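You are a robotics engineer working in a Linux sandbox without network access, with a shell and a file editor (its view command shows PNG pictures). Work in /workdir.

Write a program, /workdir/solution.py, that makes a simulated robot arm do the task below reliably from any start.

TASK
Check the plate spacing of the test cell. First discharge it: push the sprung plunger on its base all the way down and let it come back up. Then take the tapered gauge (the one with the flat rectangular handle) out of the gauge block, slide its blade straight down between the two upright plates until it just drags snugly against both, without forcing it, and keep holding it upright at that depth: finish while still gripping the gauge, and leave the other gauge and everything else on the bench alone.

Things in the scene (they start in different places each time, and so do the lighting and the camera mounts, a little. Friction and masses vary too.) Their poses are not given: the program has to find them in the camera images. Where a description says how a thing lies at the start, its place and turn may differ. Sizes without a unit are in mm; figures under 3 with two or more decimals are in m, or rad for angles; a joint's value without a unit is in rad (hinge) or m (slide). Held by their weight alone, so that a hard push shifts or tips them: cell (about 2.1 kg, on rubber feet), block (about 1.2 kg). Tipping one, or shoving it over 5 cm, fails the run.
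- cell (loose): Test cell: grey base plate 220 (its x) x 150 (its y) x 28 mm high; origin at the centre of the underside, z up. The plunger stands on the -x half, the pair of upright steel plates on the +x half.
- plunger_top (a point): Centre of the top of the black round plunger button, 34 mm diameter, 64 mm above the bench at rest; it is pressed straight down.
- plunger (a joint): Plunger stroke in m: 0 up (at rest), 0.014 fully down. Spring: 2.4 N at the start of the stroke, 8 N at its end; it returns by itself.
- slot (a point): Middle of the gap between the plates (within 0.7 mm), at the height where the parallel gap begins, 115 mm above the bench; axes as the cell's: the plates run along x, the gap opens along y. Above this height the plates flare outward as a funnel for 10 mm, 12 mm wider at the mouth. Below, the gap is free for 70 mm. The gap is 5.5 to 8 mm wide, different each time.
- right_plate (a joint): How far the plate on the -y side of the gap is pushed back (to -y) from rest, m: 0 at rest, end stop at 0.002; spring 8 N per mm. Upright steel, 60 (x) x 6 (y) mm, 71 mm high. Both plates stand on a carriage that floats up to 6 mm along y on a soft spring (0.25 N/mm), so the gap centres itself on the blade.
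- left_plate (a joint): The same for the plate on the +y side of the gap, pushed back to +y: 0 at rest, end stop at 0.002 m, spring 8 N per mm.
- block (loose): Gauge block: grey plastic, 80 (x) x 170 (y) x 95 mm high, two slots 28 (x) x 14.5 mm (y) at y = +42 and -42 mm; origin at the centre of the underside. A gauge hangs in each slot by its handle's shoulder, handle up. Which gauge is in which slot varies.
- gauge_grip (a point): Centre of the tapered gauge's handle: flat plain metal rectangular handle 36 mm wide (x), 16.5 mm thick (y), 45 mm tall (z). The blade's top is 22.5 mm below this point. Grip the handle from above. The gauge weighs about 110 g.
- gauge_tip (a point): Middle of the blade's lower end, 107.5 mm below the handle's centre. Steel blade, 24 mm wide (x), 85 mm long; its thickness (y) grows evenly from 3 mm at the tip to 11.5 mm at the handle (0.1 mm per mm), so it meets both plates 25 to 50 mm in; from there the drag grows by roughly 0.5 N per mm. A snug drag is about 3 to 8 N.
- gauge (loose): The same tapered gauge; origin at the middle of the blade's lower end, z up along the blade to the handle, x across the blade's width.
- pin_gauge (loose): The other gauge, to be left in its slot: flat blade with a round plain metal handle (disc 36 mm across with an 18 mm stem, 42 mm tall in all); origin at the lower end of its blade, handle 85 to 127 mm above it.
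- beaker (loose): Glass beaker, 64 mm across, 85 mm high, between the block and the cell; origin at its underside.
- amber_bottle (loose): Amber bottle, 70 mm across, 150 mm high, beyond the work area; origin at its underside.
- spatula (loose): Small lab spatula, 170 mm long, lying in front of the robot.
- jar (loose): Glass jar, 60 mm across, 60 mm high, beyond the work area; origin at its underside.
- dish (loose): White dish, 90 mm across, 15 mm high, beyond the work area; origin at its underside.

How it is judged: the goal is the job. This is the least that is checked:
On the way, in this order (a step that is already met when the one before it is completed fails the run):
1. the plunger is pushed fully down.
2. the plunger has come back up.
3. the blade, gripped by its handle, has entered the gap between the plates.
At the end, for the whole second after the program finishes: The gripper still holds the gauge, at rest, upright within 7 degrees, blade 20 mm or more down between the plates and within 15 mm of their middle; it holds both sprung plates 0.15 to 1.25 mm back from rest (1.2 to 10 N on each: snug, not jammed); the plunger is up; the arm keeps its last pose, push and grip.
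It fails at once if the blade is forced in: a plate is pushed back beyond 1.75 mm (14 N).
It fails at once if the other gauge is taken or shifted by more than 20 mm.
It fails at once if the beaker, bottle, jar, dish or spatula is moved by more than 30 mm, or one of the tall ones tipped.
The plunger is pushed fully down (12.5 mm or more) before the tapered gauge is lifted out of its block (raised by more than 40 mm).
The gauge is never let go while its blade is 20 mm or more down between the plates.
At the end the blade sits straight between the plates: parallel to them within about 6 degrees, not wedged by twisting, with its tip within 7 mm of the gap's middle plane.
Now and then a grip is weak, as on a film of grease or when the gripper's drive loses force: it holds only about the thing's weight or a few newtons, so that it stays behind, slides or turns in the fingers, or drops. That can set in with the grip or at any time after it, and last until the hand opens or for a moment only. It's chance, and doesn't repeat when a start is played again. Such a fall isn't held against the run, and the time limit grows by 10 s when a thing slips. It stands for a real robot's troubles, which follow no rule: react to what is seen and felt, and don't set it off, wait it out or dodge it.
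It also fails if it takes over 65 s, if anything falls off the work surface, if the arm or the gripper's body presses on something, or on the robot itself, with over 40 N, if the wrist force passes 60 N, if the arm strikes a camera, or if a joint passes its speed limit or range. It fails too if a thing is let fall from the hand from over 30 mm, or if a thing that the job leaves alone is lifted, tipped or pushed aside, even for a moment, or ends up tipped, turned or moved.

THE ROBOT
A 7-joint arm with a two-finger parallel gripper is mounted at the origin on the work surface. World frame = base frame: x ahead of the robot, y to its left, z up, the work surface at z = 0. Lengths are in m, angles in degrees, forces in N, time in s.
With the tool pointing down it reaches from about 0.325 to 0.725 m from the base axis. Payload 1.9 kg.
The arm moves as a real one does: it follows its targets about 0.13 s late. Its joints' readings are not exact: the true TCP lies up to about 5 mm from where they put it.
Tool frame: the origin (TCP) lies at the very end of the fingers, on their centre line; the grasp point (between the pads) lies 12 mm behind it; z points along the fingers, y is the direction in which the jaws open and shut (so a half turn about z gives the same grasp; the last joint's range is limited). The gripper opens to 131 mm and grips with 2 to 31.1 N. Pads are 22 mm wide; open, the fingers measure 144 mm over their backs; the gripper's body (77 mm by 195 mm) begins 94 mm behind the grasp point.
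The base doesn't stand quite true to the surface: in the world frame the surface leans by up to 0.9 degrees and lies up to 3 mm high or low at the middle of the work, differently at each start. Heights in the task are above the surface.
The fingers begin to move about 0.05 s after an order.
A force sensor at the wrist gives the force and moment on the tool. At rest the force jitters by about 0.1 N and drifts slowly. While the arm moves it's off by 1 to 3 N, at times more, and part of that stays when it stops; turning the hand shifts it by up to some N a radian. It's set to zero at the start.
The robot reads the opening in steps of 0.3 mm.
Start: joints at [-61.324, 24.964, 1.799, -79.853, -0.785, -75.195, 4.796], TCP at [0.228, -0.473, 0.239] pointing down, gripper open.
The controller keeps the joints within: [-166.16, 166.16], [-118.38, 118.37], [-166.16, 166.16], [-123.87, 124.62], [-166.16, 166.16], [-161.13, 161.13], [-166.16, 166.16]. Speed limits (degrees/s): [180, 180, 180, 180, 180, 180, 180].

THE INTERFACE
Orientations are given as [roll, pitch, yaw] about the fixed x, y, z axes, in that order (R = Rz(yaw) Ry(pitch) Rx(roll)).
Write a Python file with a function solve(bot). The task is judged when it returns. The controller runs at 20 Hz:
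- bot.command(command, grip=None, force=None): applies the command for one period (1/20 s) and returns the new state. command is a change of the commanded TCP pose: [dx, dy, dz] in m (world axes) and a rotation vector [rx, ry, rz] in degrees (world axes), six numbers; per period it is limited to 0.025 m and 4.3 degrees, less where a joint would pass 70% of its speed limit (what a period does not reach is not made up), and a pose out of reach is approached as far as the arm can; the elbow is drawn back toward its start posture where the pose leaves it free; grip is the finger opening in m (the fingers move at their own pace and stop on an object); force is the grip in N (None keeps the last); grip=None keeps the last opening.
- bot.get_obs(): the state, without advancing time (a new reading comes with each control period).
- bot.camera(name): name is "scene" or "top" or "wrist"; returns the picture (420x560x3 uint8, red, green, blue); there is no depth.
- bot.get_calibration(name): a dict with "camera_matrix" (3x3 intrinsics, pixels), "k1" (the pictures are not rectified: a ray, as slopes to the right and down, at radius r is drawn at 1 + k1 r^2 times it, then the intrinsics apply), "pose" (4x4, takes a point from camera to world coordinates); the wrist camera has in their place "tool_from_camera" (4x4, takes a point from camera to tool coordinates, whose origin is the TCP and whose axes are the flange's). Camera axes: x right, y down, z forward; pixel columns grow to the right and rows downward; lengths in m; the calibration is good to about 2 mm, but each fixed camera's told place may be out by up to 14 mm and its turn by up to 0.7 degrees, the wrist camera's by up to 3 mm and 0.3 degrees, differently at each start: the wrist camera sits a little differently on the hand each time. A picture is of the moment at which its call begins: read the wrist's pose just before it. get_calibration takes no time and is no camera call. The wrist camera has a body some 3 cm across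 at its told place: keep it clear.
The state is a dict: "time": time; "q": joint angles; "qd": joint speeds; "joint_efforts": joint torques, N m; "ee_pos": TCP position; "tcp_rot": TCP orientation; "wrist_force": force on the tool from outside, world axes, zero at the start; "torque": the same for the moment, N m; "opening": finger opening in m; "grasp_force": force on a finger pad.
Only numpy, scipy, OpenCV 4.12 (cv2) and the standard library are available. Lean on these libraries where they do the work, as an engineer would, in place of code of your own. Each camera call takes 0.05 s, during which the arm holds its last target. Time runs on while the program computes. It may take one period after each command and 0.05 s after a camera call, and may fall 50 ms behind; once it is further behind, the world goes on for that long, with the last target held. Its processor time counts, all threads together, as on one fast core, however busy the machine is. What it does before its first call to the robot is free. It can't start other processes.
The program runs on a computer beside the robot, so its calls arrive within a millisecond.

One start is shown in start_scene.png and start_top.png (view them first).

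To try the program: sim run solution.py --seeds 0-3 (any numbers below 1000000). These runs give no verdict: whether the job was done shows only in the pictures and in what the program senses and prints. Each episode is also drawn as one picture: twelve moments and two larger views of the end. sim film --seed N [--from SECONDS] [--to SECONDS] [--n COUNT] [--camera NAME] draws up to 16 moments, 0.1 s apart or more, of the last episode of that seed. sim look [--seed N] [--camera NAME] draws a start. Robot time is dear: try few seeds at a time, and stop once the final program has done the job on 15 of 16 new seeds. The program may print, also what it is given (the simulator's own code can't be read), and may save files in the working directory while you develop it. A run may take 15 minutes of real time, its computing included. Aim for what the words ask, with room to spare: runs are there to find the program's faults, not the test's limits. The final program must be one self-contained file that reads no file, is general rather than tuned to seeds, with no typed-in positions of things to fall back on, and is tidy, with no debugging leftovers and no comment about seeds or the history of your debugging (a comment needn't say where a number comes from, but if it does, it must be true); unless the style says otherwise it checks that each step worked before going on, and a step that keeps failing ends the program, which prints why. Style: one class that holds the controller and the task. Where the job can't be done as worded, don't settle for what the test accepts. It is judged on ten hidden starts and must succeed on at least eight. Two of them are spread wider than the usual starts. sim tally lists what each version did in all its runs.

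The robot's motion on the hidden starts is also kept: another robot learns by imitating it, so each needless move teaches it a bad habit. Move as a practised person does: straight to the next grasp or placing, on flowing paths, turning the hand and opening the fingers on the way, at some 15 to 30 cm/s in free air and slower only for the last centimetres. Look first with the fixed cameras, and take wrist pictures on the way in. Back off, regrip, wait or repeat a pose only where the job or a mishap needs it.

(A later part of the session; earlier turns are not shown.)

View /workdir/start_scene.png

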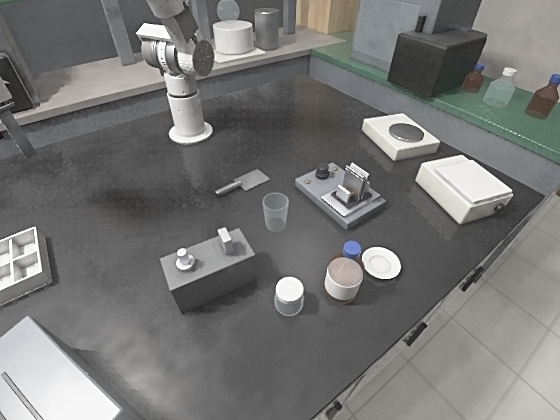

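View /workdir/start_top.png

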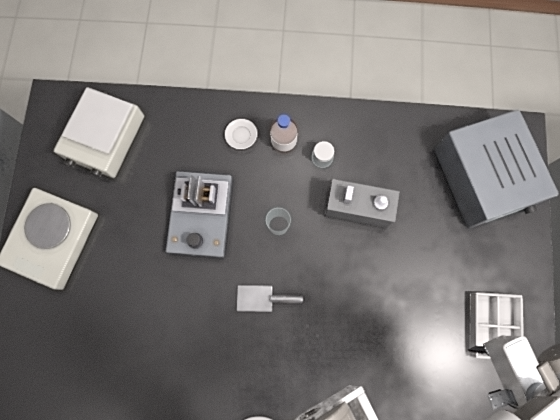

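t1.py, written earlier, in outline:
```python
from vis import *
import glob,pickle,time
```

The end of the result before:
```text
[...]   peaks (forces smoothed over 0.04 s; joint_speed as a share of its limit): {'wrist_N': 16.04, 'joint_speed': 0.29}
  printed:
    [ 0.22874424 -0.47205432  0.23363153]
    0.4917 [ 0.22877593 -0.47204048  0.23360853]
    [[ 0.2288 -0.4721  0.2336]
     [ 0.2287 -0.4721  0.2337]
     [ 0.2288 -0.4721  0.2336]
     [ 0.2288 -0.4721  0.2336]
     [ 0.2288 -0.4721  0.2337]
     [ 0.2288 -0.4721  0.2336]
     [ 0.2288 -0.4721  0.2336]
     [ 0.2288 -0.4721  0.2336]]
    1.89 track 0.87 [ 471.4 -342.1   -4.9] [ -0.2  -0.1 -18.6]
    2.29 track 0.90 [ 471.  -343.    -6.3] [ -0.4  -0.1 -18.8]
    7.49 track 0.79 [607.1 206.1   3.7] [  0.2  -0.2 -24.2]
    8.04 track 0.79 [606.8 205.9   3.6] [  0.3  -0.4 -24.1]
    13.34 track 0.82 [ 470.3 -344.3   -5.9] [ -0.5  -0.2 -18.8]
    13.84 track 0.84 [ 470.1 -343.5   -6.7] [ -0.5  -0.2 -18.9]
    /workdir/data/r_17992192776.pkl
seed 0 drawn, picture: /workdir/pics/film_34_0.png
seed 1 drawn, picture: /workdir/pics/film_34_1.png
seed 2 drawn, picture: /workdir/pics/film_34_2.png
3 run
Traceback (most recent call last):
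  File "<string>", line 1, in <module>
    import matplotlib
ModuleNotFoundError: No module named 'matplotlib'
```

```bash
cd /workdir; cat > dump.py <<'E'
import pickle,sys,numpy as np
np.set_printoptions(precision=2,suppress=True,linewidth=200,floatmode='fixed')
log,pics=pickle.load(open(sys.argv[1],'rb'));a,b=map(float,sys.argv[2:4]);k=int(sys.argv[4]) if len(sys.argv)>4 else 1
p=log[0][2]['ee_pos'].copy()
for i,(c,g,o) in enumerate(log):
    p=p+c[:3]
    if a<=o['time']<=b and i%k==0: print('%.2f'%o['time'],(o['ee_pos']*1e3).round(1),'e',((p-o['ee_pos'])*1e3).round(1),'F',o['wrist_force'],'T',o['torque']*10,'%.1f %.1f'%(o['opening']*1e3,o['grasp_force']))
E
python3 dump.py data/r_17992192732.pkl 0 20 2; python3 -c "
import cv2,numpy as np,pickle,glob
T=[]
for f in sorted(glob.glob('data/r_*')):
    l,p=pickle.load(open(f,'rb'));T.append(np.hstack([cv2.resize(p[i][3][170:390,180:340,::-1],None,fx=2.2,fy=2.2,interpolation=cv2.INTER_CUBIC) for i in (8,10,11,13,14)]))
cv2.imwrite('m.png',np.vstack(T))"
```

View /workdir/m.png

```text
0.58 [ 227.60 -470.20  236.30] e [0.00 0.00 0.00] F [-0.17 -0.16 -0.23] T [-0.08  0.01  0.04] 131.2 0.0
0.68 [ 227.70 -470.20  236.30] e [-0.00 -0.00 -0.00] F [-0.10 -0.28 -0.01] T [-0.19  0.03 -0.06] 131.2 0.0
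0.78 [ 227.60 -470.20  236.30] e [-0.00 -0.00 -0.00] F [-0.16 -0.07 -0.12] T [0.09 0.06 0.10] 131.2 0.0
0.88 [ 227.60 -470.20  236.30] e [-0.00 -0.00  0.00] F [-0.08 -0.16 -0.07] T [ 0.04  0.04 -0.11] 131.2 0.0
0.98 [ 227.60 -470.20  236.30] e [-0.00 -0.00 -0.00] F [ 0.01 -0.15 -0.09] T [-0.01 -0.00 -0.12] 131.2 0.0
1.08 [ 227.60 -470.20  236.30] e [ 1.00  1.30 -0.00] F [ 0.04 -0.16 -0.10] T [-0.02  0.04  0.13] 126.6 0.0
1.18 [ 227.80 -469.80  236.70] e [ 6.70  8.50 -0.40] F [-0.18 -0.48 -0.12] T [-0.38  0.30  0.03] 108.0 0.0
1.28 [ 232.30 -464.30  237.20] e [14.80 19.10 -1.00] F [-1.65 -0.56  0.12] T [-0.48  0.68 -0.06] 86.9 0.0
1.38 [ 244.40 -450.20  237.80] e [20.10 27.30 -1.50] F [-0.03  0.92 -0.04] T [-0.18  0.38  0.10] 65.2 0.0
1.48 [ 261.30 -429.60  238.40] e [21.60 30.30 -2.10] F [-0.11  0.24  0.44] T [-0.12  0.19  0.09] 43.8 0.0
1.58 [ 279.70 -406.40  238.80] e [21.70 30.90 -2.50] F [-0.61  0.84  0.29] T [0.11 0.13 0.01] 22.2 0.0
1.68 [ 298.10 -382.90  239.10] e [21.90 31.00 -2.80] F [-1.05 -0.19 -0.41] T [0.07 0.30 0.16] 4.1 0.0
1.78 [ 316.40 -359.30  239.20] e [22.00 31.00 -3.10] F [-2.55  0.66 -0.52] T [0.02 0.24 0.08] 0.5 0.0
1.88 [ 334.80 -335.80  239.00] e [22.00 31.20 -6.90] F [-0.53 -0.30 -0.28] T [0.10 0.35 0.06] 0.5 0.0
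1.98 [ 353.50 -312.50  235.80] e [ 24.60  35.10 -20.60] F [-1.26 -0.45  0.65] T [0.20 0.52 0.16] 0.5 0.0
2.13 [ 378.90 -280.50  218.40] e [ 11.80  19.30 -32.20] F [-1.37  0.25  1.65] T [0.24 0.06 0.04] 0.5 0.0
2.23 [ 389.50 -266.90  196.00] e [  4.50   9.30 -36.70] F [-0.86  1.26  0.40] T [ 0.66 -0.04  0.23] 0.5 0.0
2.33 [ 394.70 -260.40  169.70] e [ -0.40   2.30 -38.80] F [-0.70  1.50  0.25] T [0.30 0.29 0.06] 0.5 0.0
2.48 [ 395.10 -259.10  125.40] e [ -0.60   0.20 -33.30] F [-1.85 -0.16 -2.03] T [0.32 0.64 0.10] 0.5 0.0
2.58 [ 396.30 -260.50  103.70] e [ -1.80   1.40 -26.00] F [-1.01 -0.49  0.43] T [-0.13 -0.04  0.01] 0.5 0.0
2.68 [ 394.60 -259.50   85.00] e [ -0.10   0.30 -12.20] F [-1.80 -0.10 -1.62] T [0.07 0.61 0.05] 0.5 0.0
2.78 [ 395.30 -260.60   78.00] e [-0.70  1.10 -5.40] F [-0.83  0.05 -1.16] T [0.10 0.38 0.08] 0.5 0.0
2.88 [ 395.10 -261.50   76.20] e [-0.50  2.00 -3.60] F [-1.30 -0.48 -0.04] T [-0.05  0.30  0.17] 0.5 0.0
2.98 [ 394.80 -261.80   75.60] e [-0.20  2.30 -3.00] F [-1.21 -0.12 -0.01] T [0.06 0.45 0.10] 0.5 0.0
3.08 [ 395.00 -262.20   75.40] e [-0.30  2.60 -4.10] F [-0.94  0.10 -0.14] T [0.08 0.42 0.12] 0.5 0.0
3.18 [ 395.10 -262.40   74.30] e [-0.50  2.90 -5.40] F [-1.26 -0.41 -0.11] T [-0.04  0.29  0.10] 0.5 0.0
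3.28 [ 395.00 -262.40   71.70] e [-0.40  2.80 -5.40] F [-1.36 -0.16  0.05] T [0.08 0.47 0.18] 0.5 0.0
3.38 [ 395.20 -262.60   69.30] e [-0.60  3.00 -5.50] F [-1.48 -0.25 -0.22] T [0.22 0.53 0.07] 0.5 0.0
3.48 [ 395.40 -262.70   66.80] e [-0.70  3.10 -5.50] F [-1.55  0.27  0.01] T [0.18 0.43 0.08] 0.5 0.0
3.58 [ 395.30 -262.70   64.80] e [-0.70  3.10 -5.80] F [-1.81  0.33  2.73] T [1.32 1.42 0.15] 0.5 1.4
3.68 [ 395.30 -262.70   62.40] e [-0.70  3.10 -5.50] F [-1.65  0.43  3.57] T [1.52 1.11 0.11] 0.5 1.8
3.78 [ 395.40 -262.70   60.30] e [-0.70  3.10 -5.20] F [-1.62  0.21  4.58] T [1.65 1.21 0.09] 0.5 2.2
3.88 [ 395.30 -262.70   58.40] e [-0.70  3.10 -4.90] F [-1.42  0.41  5.16] T [1.93 1.08 0.04] 0.5 2.6
3.98 [ 395.40 -262.70   56.70] e [-0.70  3.10 -4.80] F [-1.93  0.81  6.09] T [2.25 1.12 0.13] 0.5 3.0
4.08 [ 395.30 -262.70   55.30] e [-0.70  3.10 -4.70] F [-1.70  0.70  6.44] T [2.52 1.26 0.12] 0.5 3.2
4.18 [ 395.40 -262.70   53.90] e [-0.70  3.10 -4.60] F [-1.66  0.68  6.85] T [2.58 1.25 0.12] 0.5 3.5
4.28 [ 395.30 -262.70   52.70] e [-0.70  3.10 -4.50] F [-1.52  0.84  7.27] T [2.58 1.26 0.12] 0.5 3.7
4.38 [ 395.30 -262.70   52.50] e [-0.70  3.10 -5.10] F [-2.56  1.94 13.80] T [5.28 3.05 0.12] 0.5 7.1
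4.48 [ 395.40 -262.70   52.40] e [-0.70  3.10 -5.00] F [-3.04  2.74 16.71] T [6.89 4.30 0.15] 0.5 8.5
4.58 [ 395.40 -262.70   52.40] e [-0.70  3.20 -5.00] F [-3.08  2.84 17.19] T [7.22 4.67 0.15] 0.5 8.7
4.68 [ 395.40 -262.70   52.40] e [-0.70  3.20 -5.00] F [-3.35  2.77 17.42] T [7.35 4.83 0.08] 0.5 8.8
4.78 [ 395.40 -262.70   52.40] e [-0.80  3.20 -4.10] F [-3.34  2.84 17.00] T [7.32 4.95 0.09] 0.5 8.7
4.88 [ 395.40 -262.70   52.50] e [-0.70  3.10 -0.10] F [-2.60  1.87 13.01] T [5.16 3.31 0.13] 0.5 6.6
4.98 [ 395.30 -262.70   53.70] e [-0.70  3.10  3.70] F [-0.75  0.09  6.56] T [ 1.23 -0.14 -0.02] 0.5 3.5
5.08 [ 395.30 -262.70   58.10] e [-0.70  3.10  4.20] F [-1.05  0.02  4.64] T [ 0.76 -0.37  0.08] 0.5 2.6
5.18 [ 395.30 -262.70   62.70] e [-0.70  3.10  5.10] F [-0.87 -1.25  2.93] T [-0.47 -1.24  0.15] 0.5 1.7
5.28 [ 394.50 -262.20   67.90] e [0.10 2.60 8.80] F [-0.79 -0.64 -0.24] T [-0.01  0.35  0.14] 0.5 0.0
5.38 [ 392.70 -261.20   75.60] e [ 2.00  1.60 18.10] F [-1.52  0.21 -0.96] T [0.16 0.53 0.13] 0.5 0.0
5.48 [ 393.40 -261.60   91.60] e [ 1.30  2.00 25.80] F [-1.66 -0.91 -0.67] T [-0.16  0.43  0.12] 0.5 0.0
5.58 [ 393.60 -261.80  113.40] e [ 1.50  3.80 29.00] F [-2.08 -0.25  0.20] T [-0.06  0.59  0.09] 5.2 0.0
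5.68 [ 394.20 -260.80  138.00] e [ 3.60 12.00 28.90] F [-0.96 -0.02  0.65] T [-0.36  0.68  0.04] 23.8 0.0
5.78 [ 396.00 -253.90  162.40] e [ 7.50 24.70 24.00] F [-1.26 -2.35  0.90] T [-0.46  0.57  0.07] 43.8 0.0
5.88 [ 401.60 -236.90  183.00] e [10.00 34.90 14.10] F [-1.52 -2.02  1.66] T [-0.55  0.58  0.18] 49.3 0.0
5.98 [ 409.50 -211.80  196.00] e [10.40 38.50  3.90] F [-0.94  0.15  1.11] T [0.05 0.78 0.07] 49.9 0.0
6.08 [ 418.50 -183.60  201.60] e [10.00 39.20 -1.60] F [-1.51  0.54 -0.12] T [0.21 0.56 0.18] 49.9 0.0
6.18 [ 426.50 -154.80  202.50] e [10.40 39.20 -2.60] F [-1.98 -0.60  0.91] T [-0.08  0.55  0.11] 49.9 0.0
6.28 [ 434.90 -126.10  202.80] e [10.50 39.20 -2.80] F [-3.00 -0.74  0.21] T [-0.05  0.50  0.10] 49.9 0.0
6.38 [443.20 -97.40 202.70] e [10.60 39.30 -2.80] F [-1.59 -1.00  0.04] T [-0.02  0.26  0.09] 49.9 0.0
6.48 [451.10 -68.70 203.00] e [11.20 39.40 -3.00] F [-2.70 -1.13 -0.12] T [-0.12  0.57  0.05] 49.9 0.0
6.58 [459.60 -40.00 203.00] e [11.10 39.50 -3.00] F [-2.73 -1.35 -0.49] T [0.05 0.61 0.15] 49.9 0.0
6.68 [468.10 -11.40 203.00] e [11.10 39.60 -3.00] F [-0.05 -0.80  0.61] T [-0.06  0.47  0.18] 49.9 0.0
6.78 [476.50  17.30 202.90] e [11.10 39.80 -2.90] F [-2.22 -1.31 -0.49] T [-0.10  0.66  0.12] 49.9 0.0
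6.88 [485.00  46.00 202.80] e [11.10 39.90 -2.80] F [-0.82 -0.70  1.49] T [0.00 0.51 0.11] 49.9 0.0
6.98 [493.50  74.60 202.70] e [11.00 40.00 -2.70] F [-1.54 -0.58  0.26] T [-0.05  0.68  0.11] 49.9 0.0
7.08 [502.00 103.30 202.50] e [11.00 40.10 -2.50] F [-1.72 -0.50  0.36] T [-0.11  0.56  0.18] 49.9 0.0
7.18 [510.50 132.10 202.30] e [11.00 40.10 -2.30] F [-2.31 -0.00  0.64] T [-0.10  0.52  0.14] 49.9 0.0
7.28 [519.00 160.80 202.10] e [10.90 40.20 -2.10] F [-1.78 -0.92 -0.61] T [-0.02  0.61  0.09] 49.9 0.0
7.38 [527.50 189.60 201.90] e [10.90 40.20 -1.90] F [-2.02 -0.40  0.18] T [-0.04  0.57  0.06] 49.9 0.0
7.48 [535.90 218.30 201.70] e [13.00 47.40 -1.70] F [-2.19 -0.17 -0.42] T [-0.17  0.71  0.14] 49.9 0.0
7.63 [546.60 261.10 200.30] e [11.40 35.60 -0.30] F [-4.01 -1.15 -1.07] T [-0.46  1.90  0.22] 49.9 0.0
7.73 [555.70 285.40 200.50] e [ 6.00 25.00 -0.50] F [-2.09  0.60  0.26] T [0.35 0.28 0.23] 49.9 0.0
7.83 [558.30 303.40 198.80] e [ 3.70 10.60  1.20] F [-1.75  0.70 -0.10] T [0.73 0.50 0.18] 49.9 0.0
7.93 [560.00 309.10 199.10] e [1.00 3.90 0.10] F [-1.85  0.25 -0.23] T [0.32 0.53 0.15] 49.9 0.0
8.03 [560.60 309.10 200.30] e [-0.30  3.20 -8.00] F [-2.42 -1.10  0.24] T [-0.20  1.01  0.16] 49.9 0.0
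8.18 [561.10 308.60 194.20] e [ -0.80   3.60 -16.60] F [-2.13 -0.56  0.56] T [-0.28  0.63  0.26] 49.9 0.0
8.28 [561.10 309.10 183.40] e [ -0.60   3.20 -19.90] F [-1.53 -0.60  0.00] T [-0.05  0.67  0.10] 49.9 0.0
8.38 [560.50 308.90 168.40] e [  0.30   3.40 -19.20] F [-2.56 -1.01  0.52] T [0.10 0.69 0.29] 49.9 0.0
8.48 [560.90 309.00 154.50] e [ -0.00   3.30 -20.00] F [-2.24 -1.11  0.72] T [-0.16  0.42  0.27] 49.9 0.0
8.58 [560.80 309.00 139.90] e [  0.00   3.30 -18.00] F [-1.90 -0.77 -0.91] T [-0.15  0.65  0.21] 49.9 0.0
8.68 [560.50 308.90 126.60] e [  0.30   3.40 -12.50] F [-1.96 -1.28 -1.00] T [-0.08  0.63  0.17] 49.9 0.0
8.78 [560.40 309.00 118.00] e [ 0.40  3.30 -6.50] F [-1.19 -0.76 -0.39] T [-0.07  0.55  0.15] 49.9 0.0
8.88 [560.70 309.30 114.60] e [ 0.10  3.10 -3.20] F [-2.11 -0.67 -0.46] T [-0.03  0.62  0.18] 49.9 0.0
8.98 [561.00 309.40 114.20] e [-0.10  2.90 -2.80] F [-2.21 -1.03  0.24] T [-0.09  0.68  0.22] 49.9 0.0
9.08 [560.60 309.30 113.70] e [ 0.20  3.00 -2.30] F [-2.53 -1.12 -0.03] T [-0.29  0.68  0.09] 49.9 0.0
9.23 [560.90 309.50 113.80] e [-0.00  2.90 -2.40] F [-2.25 -0.94  0.03] T [-0.07  0.70  0.24] 45.2 0.0
9.33 [560.90 309.40 113.70] e [-0.10  2.90 -2.30] F [-2.09 -0.88  0.06] T [-0.16  0.79  0.21] 26.6 0.0
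9.43 [560.90 310.20 113.70] e [-0.10  2.10 -2.40] F [-2.24 -0.57 -0.35] T [0.08 0.26 0.21] 16.4 30.0
9.53 [560.90 310.20 113.70] e [-0.10  2.20 -2.30] F [-2.18 -0.41 -0.05] T [1.47 1.06 0.24] 16.4 30.0
9.63 [560.90 310.20 113.70] e [-0.10  2.20 -2.30] F [-2.34 -0.21  0.14] T [1.79 1.20 0.32] 16.4 30.0
9.73 [560.90 310.20 113.80] e [-0.10  2.20 -2.40] F [-2.51 -0.16  0.25] T [1.84 1.45 0.20] 16.4 30.0
9.83 [560.90 310.20 113.80] e [-0.10  2.20 -2.40] F [-2.57 -0.14  0.51] T [2.28 1.39 0.38] 16.4 30.0
9.93 [560.90 310.20 113.80] e [-0.10  2.20 -2.40] F [-2.65  0.13  0.52] T [2.68 1.57 0.29] 16.4 30.0
10.08 [560.90 310.10 113.80] e [-0.10  2.20 -2.20] F [-2.53  0.41  0.63] T [3.16 1.57 0.26] 16.4 30.0
10.18 [560.90 310.10 113.80] e [-0.10  2.20  1.00] F [-1.97  0.68 -0.92] T [3.93 0.40 0.18] 16.4 30.0
10.28 [560.10 310.00 114.60] e [ 0.70  2.40 10.20] F [-1.56  1.09 -3.12] T [ 5.34 -0.60  0.10] 16.4 30.0
10.38 [559.00 309.50 122.70] e [ 1.80  2.90 18.80] F [-2.37  0.95 -3.59] T [4.12 1.18 0.18] 16.4 30.0
10.48 [560.40 308.80 139.50] e [ 0.50  3.60 21.90] F [-1.71  0.51 -2.22] T [3.99 1.23 0.32] 16.4 30.0
10.58 [561.10 307.90 159.00] e [-0.30  4.40 27.40] F [-2.09 -0.17 -1.61] T [2.43 0.71 0.29] 16.4 30.0
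10.73 [561.80 307.20 189.30] e [-1.00  5.10 22.10] F [-1.32 -1.47 -1.46] T [-0.19  0.54  0.24] 16.4 30.0
10.83 [560.90 307.30 208.20] e [-0.10  5.00 23.20] F [-2.44 -1.21 -2.40] T [0.16 0.86 0.25] 16.4 30.0
10.93 [561.40 307.50 229.40] e [-0.50  4.80 20.90] F [-1.69 -1.61 -1.90] T [0.01 0.78 0.16] 16.4 30.0
11.03 [561.40 307.50 248.20] e [-0.60  4.90 17.90] F [-1.67 -1.39 -1.12] T [-0.01  0.58  0.18] 16.4 30.0
11.18 [561.70 307.60 268.00] e [-1.00  3.10  3.20] F [-2.40 -0.62 -1.47] T [-0.24  0.68  0.21] 16.4 30.0
11.28 [560.80 307.00 271.50] e [-0.90 -5.90 -0.10] F [-2.28 -0.62 -1.62] T [-0.07  0.48  0.20] 16.4 30.0
11.38 [559.00 300.60 272.30] e [ -1.00 -19.70  -0.90] F [-2.36  0.15 -1.52] T [1.25 0.81 0.15] 16.4 30.0
11.48 [557.80 282.10 272.90] e [ -2.30 -29.60  -1.50] F [-1.97  0.06 -2.68] T [0.72 0.64 0.14] 16.4 30.0
11.58 [556.00 255.60 273.90] e [ -3.20 -32.90  -2.50] F [-2.53  0.07 -1.85] T [0.23 0.67 0.26] 16.4 30.0
11.68 [553.80 225.80 274.70] e [ -3.70 -33.00  -3.30] F [-1.89 -1.88 -0.10] T [-0.04  0.54  0.18] 16.4 30.0
11.78 [551.10 196.00 275.10] e [ -3.70 -33.10  -3.70] F [-1.49 -1.74 -1.17] T [0.03 0.55 0.19] 16.4 30.0
11.88 [548.40 166.10 275.20] e [ -3.60 -33.10  -3.80] F [-2.39 -1.70 -2.33] T [0.06 0.61 0.02] 16.4 30.0
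11.98 [545.70 136.30 275.40] e [ -3.60 -33.10  -4.00] F [-1.26 -0.84 -1.29] T [-0.11  0.62  0.14] 16.4 30.0
12.08 [542.90 106.40 275.50] e [ -3.50 -33.10  -4.10] F [-1.19 -0.18 -1.91] T [0.01 0.62 0.22] 16.4 30.0
12.18 [540.20  76.60 275.50] e [ -3.40 -33.20  -4.20] F [-1.16 -0.47 -0.98] T [0.08 0.59 0.16] 16.4 30.0
12.28 [537.40  46.80 275.60] e [ -3.40 -33.30  -4.20] F [-1.60  0.00 -1.97] T [0.04 0.58 0.04] 16.4 30.0
12.38 [534.70  17.00 275.60] e [ -4.00 -40.80  -4.20] F [-2.33  0.25 -2.20] T [-0.06  0.72  0.12] 16.4 30.0
12.53 [530.30 -28.30 275.80] e [ -2.90 -32.90  -4.40] F [-2.18  1.26 -0.87] T [-0.15  0.82  0.17] 16.4 30.0
12.63 [527.70 -55.80 275.60] e [ -2.90 -35.30  -4.20] F [-2.79  0.73 -0.79] T [0.41 1.07 0.14] 16.4 30.0
12.73 [524.80 -87.90 276.10] e [ -2.80 -33.10  -4.70] F [-2.16 -1.21 -0.88] T [-0.14  0.69  0.17] 16.4 30.0
12.83 [ 522.30 -116.70  275.90] e [ -3.00 -34.10  -4.50] F [-2.69  0.15 -0.84] T [0.25 0.53 0.08] 16.4 30.0
12.93 [ 519.50 -146.90  275.90] e [ -2.80 -33.80  -4.50] F [-1.44 -0.65 -1.64] T [-0.03  0.64  0.15] 16.4 30.0
13.03 [ 516.90 -176.50  275.80] e [ -2.90 -34.10  -4.40] F [-1.13 -0.62 -1.03] T [0.02 0.42 0.14] 16.4 30.0
13.13 [ 514.20 -206.30  275.80] e [ -2.90 -34.10  -4.40] F [-1.41 -0.37 -0.93] T [0.15 0.50 0.08] 16.4 30.0
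13.23 [ 511.20 -236.60  275.70] e [ -2.40 -32.60  -4.30] F [-1.47  0.03 -1.97] T [0.07 0.64 0.16] 16.4 30.0
13.33 [ 508.40 -265.40  275.40] e [ -1.90 -29.10  -4.00] F [-1.14 -0.49 -1.59] T [-0.26  0.76  0.18] 16.4 30.0
13.48 [ 503.70 -297.50  274.30] e [ 2.00 -6.10 -3.80] F [-3.20 -0.51 -1.66] T [-0.84  1.74  0.09] 16.4 30.0
13.58 [ 505.30 -304.20  273.60] e [ 0.30  0.00 -8.10] F [-0.88 -0.80 -1.17] T [-0.44 -0.03  0.14] 16.4 30.0
13.68 [ 506.00 -306.30  269.50] e [ -0.40   1.80 -14.10] F [-0.85 -0.34 -0.82] T [-0.16  0.27  0.05] 16.4 30.0
13.78 [ 506.50 -306.20  260.60] e [ -1.00   1.30 -17.60] F [-1.43 -0.25 -0.46] T [0.23 0.29 0.06] 16.4 30.0
13.93 [ 505.50 -306.50  241.70] e [ -0.10   1.30 -12.00] F [-2.30 -0.53 -2.09] T [-0.02  0.73  0.17] 16.4 30.0
14.03 [ 505.80 -307.10  234.40] e [-0.40  1.90 -7.40] F [-1.64  0.15 -1.36] T [ 0.12  0.39 -0.02] 16.4 30.0
14.13 [ 505.50 -307.50  230.30] e [-0.10  2.60 -3.60] F [-1.53 -0.04 -1.82] T [0.09 0.58 0.04] 16.4 30.0
14.23 [ 505.70 -307.60  229.30] e [-0.40  2.90 -2.60] F [-1.60 -0.15 -1.17] T [-0.00  0.45  0.16] 16.4 30.0
14.33 [ 505.50 -307.50  228.30] e [-0.20  2.80 -3.70] F [-1.51 -0.10 -1.43] T [0.17 0.62 0.15] 16.4 30.0
14.43 [ 505.80 -307.80  227.30] e [-0.40  3.10 -6.70] F [-1.38 -0.31 -1.50] T [-0.02  0.45  0.10] 16.4 30.0
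14.53 [ 505.50 -307.50  223.80] e [-0.10  2.80 -7.10] F [-1.31  0.04 -1.27] T [0.00 0.66 0.06] 16.4 30.0
14.63 [ 505.70 -307.70  220.50] e [-0.30  2.90 -7.90] F [-1.30 -0.42 -1.51] T [-0.01  0.47  0.11] 16.4 30.0
14.73 [ 505.50 -307.60  216.20] e [-0.20  2.90 -7.50] F [-1.56 -0.34 -1.28] T [0.07 0.47 0.16] 16.4 30.0
14.83 [ 505.50 -307.60  212.00] e [-0.20  2.90 -7.30] F [-1.75 -0.18 -1.58] T [-0.03  0.49  0.13] 16.4 30.0
14.93 [ 505.50 -307.60  207.90] e [-0.20  2.90 -7.20] F [-1.35 -0.13 -1.58] T [0.31 0.47 0.06] 16.4 30.0
15.03 [ 505.60 -307.50  203.80] e [-0.20  2.80 -7.20] F [-1.49 -0.36 -1.33] T [0.25 0.47 0.11] 16.4 30.0
15.13 [ 505.60 -307.50  199.80] e [-0.20  2.80 -7.20] F [-2.21  0.11 -1.37] T [0.21 0.51 0.23] 16.4 30.0
15.23 [ 505.60 -307.50  195.80] e [-0.20  2.80 -7.10] F [-1.02  0.08 -1.50] T [0.55 0.27 0.02] 16.4 30.0
15.33 [ 505.50 -307.40  191.90] e [-0.10  2.70 -4.80] F [-1.61  0.21 -1.87] T [0.51 0.33 0.10] 16.4 30.0
15.43 [ 505.50 -307.40  189.70] e [-0.10  2.70 -4.10] F [-1.28 -0.03 -1.50] T [0.66 0.25 0.03] 16.4 30.0
15.53 [ 505.70 -307.50  188.40] e [-0.30  2.80 -4.30] F [-1.50 -0.18 -1.39] T [0.64 0.30 0.12] 16.4 30.0
15.63 [ 505.60 -307.60  186.80] e [-0.30  2.80 -4.20] F [-0.84  0.04 -1.29] T [0.76 0.14 0.08] 16.4 30.0
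15.73 [ 505.60 -307.50  185.30] e [-0.30  2.80 -4.20] F [-0.63  0.31 -1.07] T [ 0.86 -0.00  0.02] 16.4 30.0
15.83 [ 505.60 -307.50  183.80] e [-0.20  2.80 -4.10] F [-1.29  0.28 -1.19] T [0.87 0.23 0.08] 16.4 30.0
15.93 [ 505.60 -307.50  182.20] e [-0.20  2.80 -4.10] F [-1.21  0.53 -1.37] T [1.06 0.15 0.19] 16.4 30.0
16.03 [ 505.60 -307.50  180.70] e [-0.20  2.80 -4.10] F [-0.97  0.16 -1.03] T [1.06 0.01 0.04] 16.4 30.0
16.13 [ 505.60 -307.50  179.20] e [-0.20  2.80 -4.10] F [-1.31  0.27 -1.28] T [1.04 0.14 0.19] 16.4 30.0
16.23 [ 505.60 -307.50  177.70] e [-0.20  2.80 -4.10] F [-1.24  0.23 -1.13] T [1.09 0.03 0.06] 16.4 30.0
16.33 [ 505.60 -307.50  176.20] e [-0.20  2.80 -4.10] F [-1.42  0.21 -0.92] T [1.05 0.08 0.16] 16.4 30.0
16.43 [ 505.60 -307.50  174.70] e [-0.20  2.80 -4.10] F [-1.52 -0.18 -1.12] T [1.09 0.09 0.02] 16.4 30.0
16.53 [ 505.60 -307.60  173.30] e [-0.20  2.90 -4.20] F [-1.25  0.44 -0.67] T [1.34 0.07 0.24] 16.4 30.0
16.63 [ 505.60 -307.70  172.00] e [-0.30  3.00 -4.40] F [-1.33  0.53 -0.36] T [1.41 0.25 0.19] 16.4 30.0
16.73 [ 505.70 -307.80  170.70] e [-0.30  3.10 -4.50] F [-1.33  0.70  0.35] T [1.48 0.22 0.17] 16.4 30.0
16.83 [ 505.70 -307.80  169.30] e [-0.40  3.10 -4.60] F [-1.17  0.48  0.78] T [1.35 0.16 0.25] 16.4 30.0
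16.93 [ 505.80 -307.90  167.80] e [-0.40  3.10 -4.70] F [-0.89 -0.09  1.34] T [1.31 0.04 0.15] 16.4 30.0
17.03 [ 505.80 -307.90  166.40] e [-0.50  3.20 -4.80] F [-1.36  0.23  2.63] T [1.43 0.10 0.26] 16.4 30.0
17.13 [ 505.90 -307.90  164.90] e [-0.50  3.20 -4.80] F [-1.30  0.43  3.18] T [ 1.52 -0.02  0.19] 16.4 30.0
17.23 [ 505.90 -308.00  163.50] e [-0.50  3.20 -4.80] F [-1.21  0.04  3.30] T [ 1.28 -0.03  0.19] 16.4 30.0
17.33 [ 505.90 -308.00  162.00] e [-0.60  3.30 -4.90] F [-1.19  0.20  3.64] T [ 1.25 -0.14  0.10] 16.4 30.0
17.43 [ 505.90 -308.00  160.50] e [-0.50  3.30 -4.10] F [-1.31 -0.04  4.16] T [ 1.15 -0.19  0.18] 16.4 30.0
17.53 [ 505.90 -308.00  159.50] e [-0.60  3.30 -3.10] F [-1.16 -0.07  4.24] T [ 0.90 -0.50  0.13] 16.4 30.0
17.63 [ 505.90 -307.90  159.40] e [-0.60  3.20 -3.00] F [-1.27  0.04  4.74] T [ 1.01 -0.48  0.26] 16.4 30.0
17.73 [ 505.90 -308.00  159.10] e [-0.60  3.20 -2.70] F [-1.28  0.19  4.85] T [ 0.99 -0.61  0.23] 16.4 30.0
17.83 [ 505.90 -307.90  159.10] e [-0.60  3.20 -2.70] F [-1.40  0.31  5.10] T [ 1.11 -0.45  0.25] 16.4 30.0
17.93 [ 505.90 -308.00  159.00] e [-0.50  3.30 -2.60] F [-1.16  0.25  5.11] T [ 0.89 -0.67  0.21] 16.4 30.0
18.03 [ 505.90 -308.00  158.80] e [-0.60  3.20 -2.50] F [-1.04  0.10  5.15] T [ 1.02 -0.81  0.23] 16.4 30.0
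18.13 [ 505.90 -308.00  158.80] e [-0.60  3.30 -2.40] F [-1.16  0.28  5.69] T [ 1.19 -0.60  0.25] 16.4 30.0
18.23 [ 505.90 -308.00  158.60] e [-0.50  3.30 -2.30] F [-1.18 -0.20  5.14] T [ 0.86 -0.77  0.12] 16.4 30.0
18.33 [ 505.90 -308.00  158.60] e [-0.60  3.20 -2.20] F [-0.98 -0.07  5.41] T [ 1.09 -0.73  0.13] 16.4 30.0
18.43 [ 505.90 -308.00  158.60] e [-0.60  3.30 -2.20] F [-1.22 -0.03  5.54] T [ 1.01 -0.62  0.25] 16.4 30.0
```

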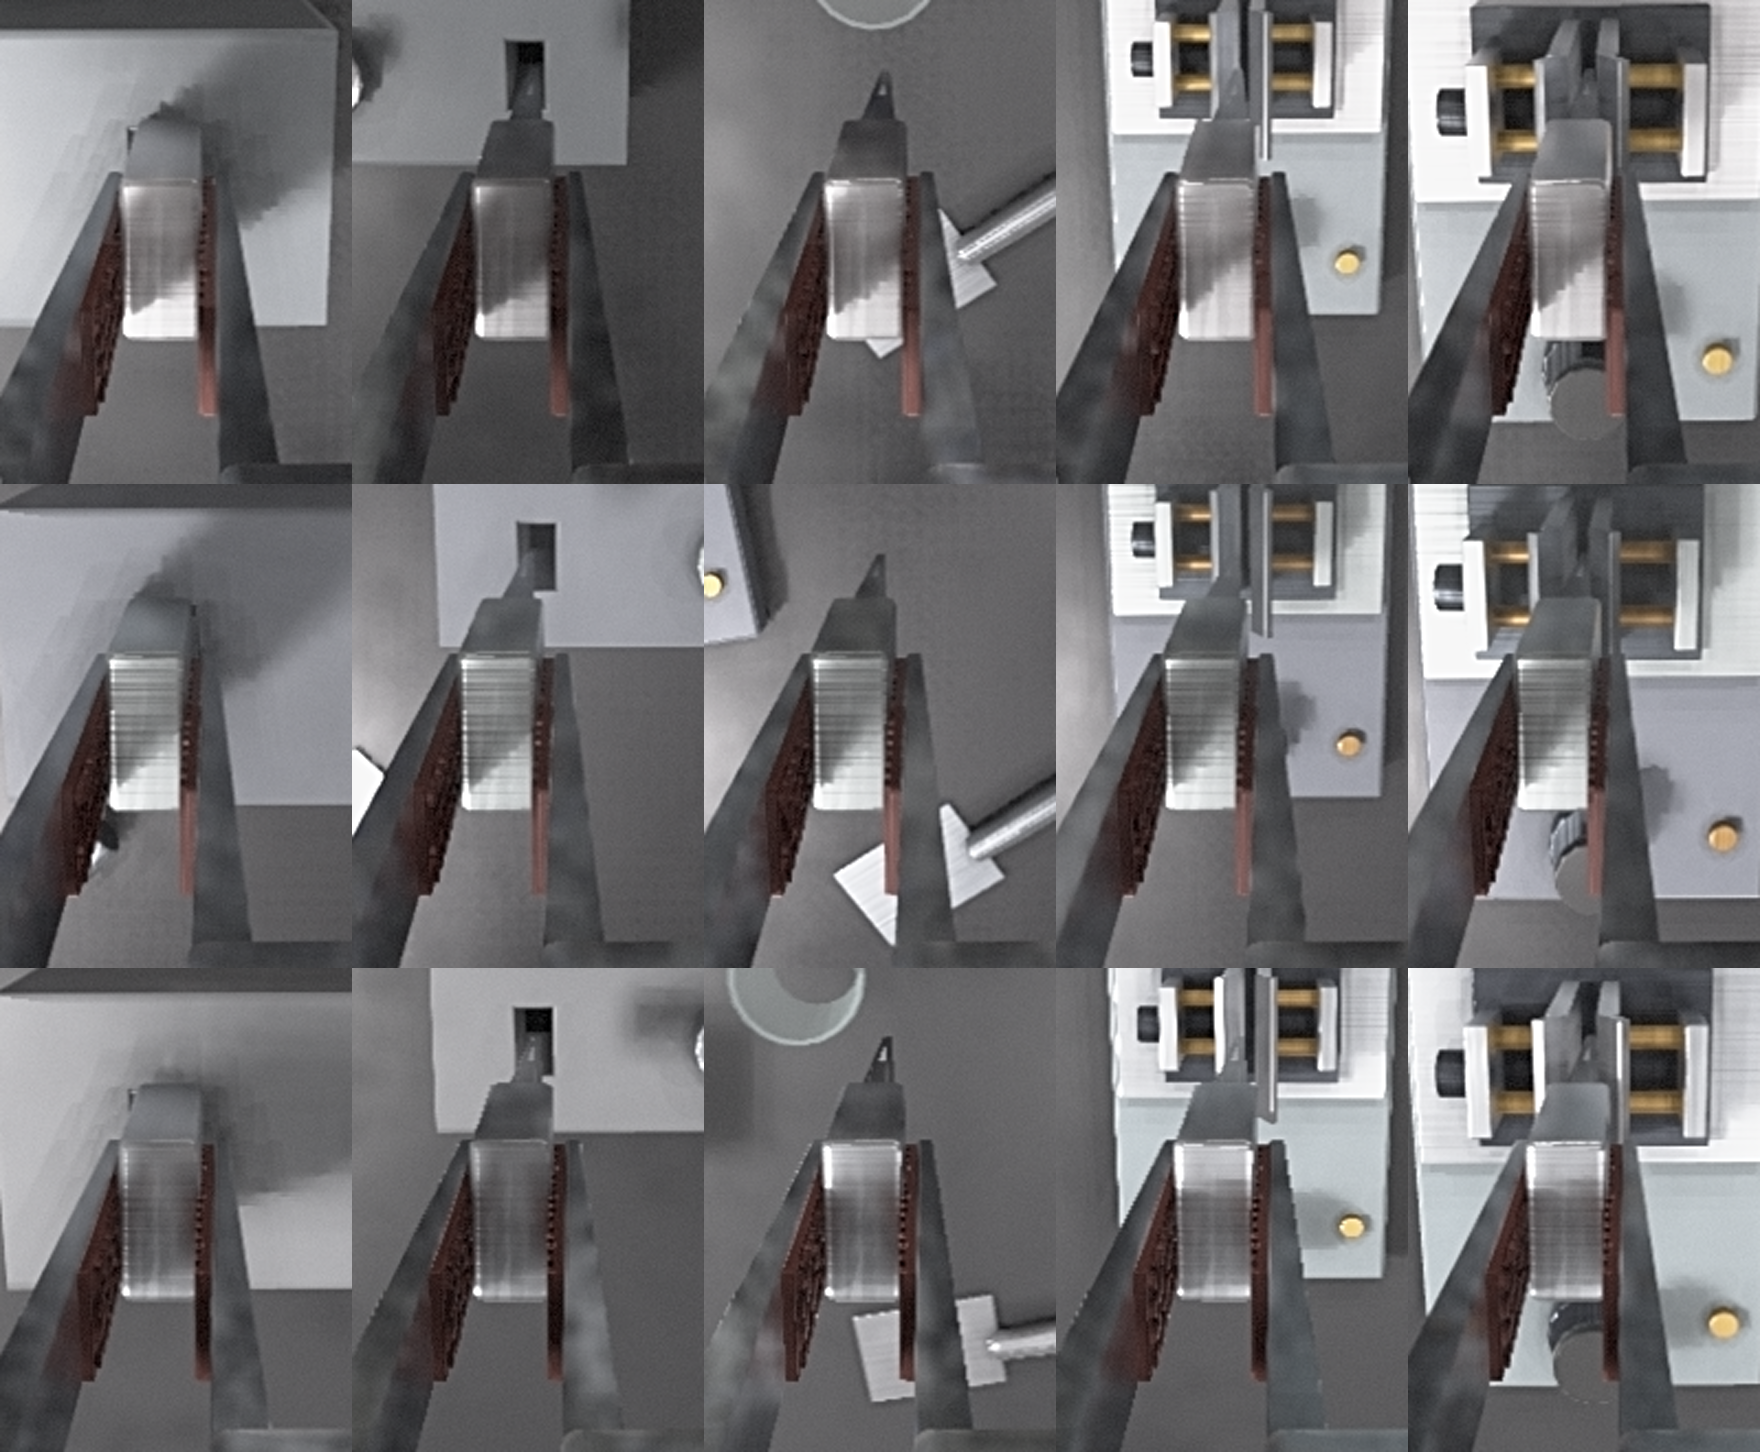

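```bash
cd /workdir; cat > t3.py <<'E'
from t1 import *
np.set_printoptions(precision=2,suppress=True,linewidth=200)
def toolT(o):
    T=np.eye(4);T[:3,:3]=Rotation.from_euler('xyz',o['tcp_rot'],degrees=True).as_matrix();T[:3,3]=o['ee_pos'];return T
G=shape([(-18,18,-8.25,8.25,85,130)],lines=[((x,s*1.5,0),(x,s*5.75,85)) for x in(-12,12) for s in(-1,1)]+[((x,-1.5,0),(x,1.5,0)) for x in(-12,12)],spacing=2)
G.solids=np.vstack([G.solids,np.array([[[-12,-1.5,0],[12,1.5,85]]])*MM])
for f in sorted(glob.glob('data/r_*')):
    l,P=pickle.load(open(f,'rb'));n,o,c,im=P[0]
    r,g,b=np.moveaxis(im.astype(np.float32),2,0)
    red=cv2.morphologyEx(((r>1.3*g+3)&(r>1.3*b+3)&(g<1.25*b+5)).astype(np.uint8),cv2.MORPH_OPEN,np.ones((3,3)))
    px=np.argwhere(red)[:,::-1].astype(float);C=c['tool_from_camera']
    s=cv2.undistortPoints(px[None],c['camera_matrix'],np.array([c['k1'],0,0,0]))[:,0];d=np.c_[s,np.ones(len(s))]@C[:3,:3].T
    X=C[:3,3]-d*C[2,3]/d[:,2:];tips=[]
    for sg in(1,-1):
        Y=X[(sg*X[:,1]>.055)&(sg*X[:,1]<.078)&(abs(X[:,0])<.02)];e=np.percentile(sg*Y[:,1],3);Z=Y[sg*Y[:,1]<e+.002];tips.append([np.percentile(Z[:,0],[2,98]).mean(),sg*e])
    tips=np.array(tips);print(tips.ravel()*1e3,tips.mean(0)*1e3,(tips[0,1]-tips[1,1]-o['opening'])*1e3)
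    c=dict(c);C=C.copy();C[:2,3]-=tips.mean(0);c['tool_from_camera']=C
    for i in(8,9,10,11,12,13,14):
        n,o,_,im=P[i];T=toolT(o);w=v.make_view(im,c,T,o['opening']-.001*0)
        h=frame([0,0,.094],[np.pi,0,0])
        p,s=v.refine(w,G,T@h,[.005,.002,.005,.005,.03,.01],ranges=(6,4,3,2,2));q=np.linalg.inv(T)@p
        print('  ',round(s,2),q[:3,3]*1e3,apply(q,[0,0,.1075])*1e3,Rotation.from_matrix((np.linalg.inv(h)@q)[:3,:3]).as_rotvec(degrees=True))
        if i in(8,10,11,14):tiles.append(draw(w,G,p,3,75))
cv2.imwrite('m.png',np.vstack([np.hstack(tiles[i*4:i*4+4]) for i in range(3)]))
E
OMP_NUM_THREADS=1 OPENBLAS_NUM_THREADS=1 python3 t3.py
```

View /workdir/m.png

```text
[ -4.3   68.92  -5.15 -67.97] [-4.72  0.47] 5.653441020941702
   0.51 [ 0.21 -0.5  92.56] [  0.03  -0.41 -14.94] [ 0.05 -0.1   0.  ]
   0.42 [-0.56 -0.59 92.09] [ -0.05  -0.54 -15.41] [0.03 0.27 0.01]
   0.41 [ 0.28 -0.4  92.79] [  0.46  -0.37 -14.71] [0.02 0.1  0.01]
   0.53 [ 0.89 -0.17 95.16] [  0.79  -0.13 -12.34] [ 0.02 -0.05 -0.01]
   0.51 [-0.45 -0.72 95.37] [ -0.53  -0.65 -12.13] [ 0.04 -0.04 -0.  ]
   0.47 [ 4.23  0.26 93.93] [  2.38   0.21 -13.55] [-0.03 -0.98 -0.02]
   0.49 [ 1.31  0.03 90.46] [  1.49   0.07 -17.04] [ 0.02  0.1  -0.03]
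Traceback (most recent call last):
  File "/workdir/t3.py", line 15, in <module>
    Y=X[(sg*X[:,1]>.055)&(sg*X[:,1]<.078)&(abs(X[:,0])<.02)];e=np.percentile(sg*Y[:,1],3);Z=Y[sg*Y[:,1]<e+.002];tips.append([np.percentile(Z[:,0],[2,98]).mean(),sg*e])
                                                               ~~~~~~~~~~~~~^^^^^^^^^^^^^
IndexError: index -1 is out of bounds for axis 0 with size 0
```

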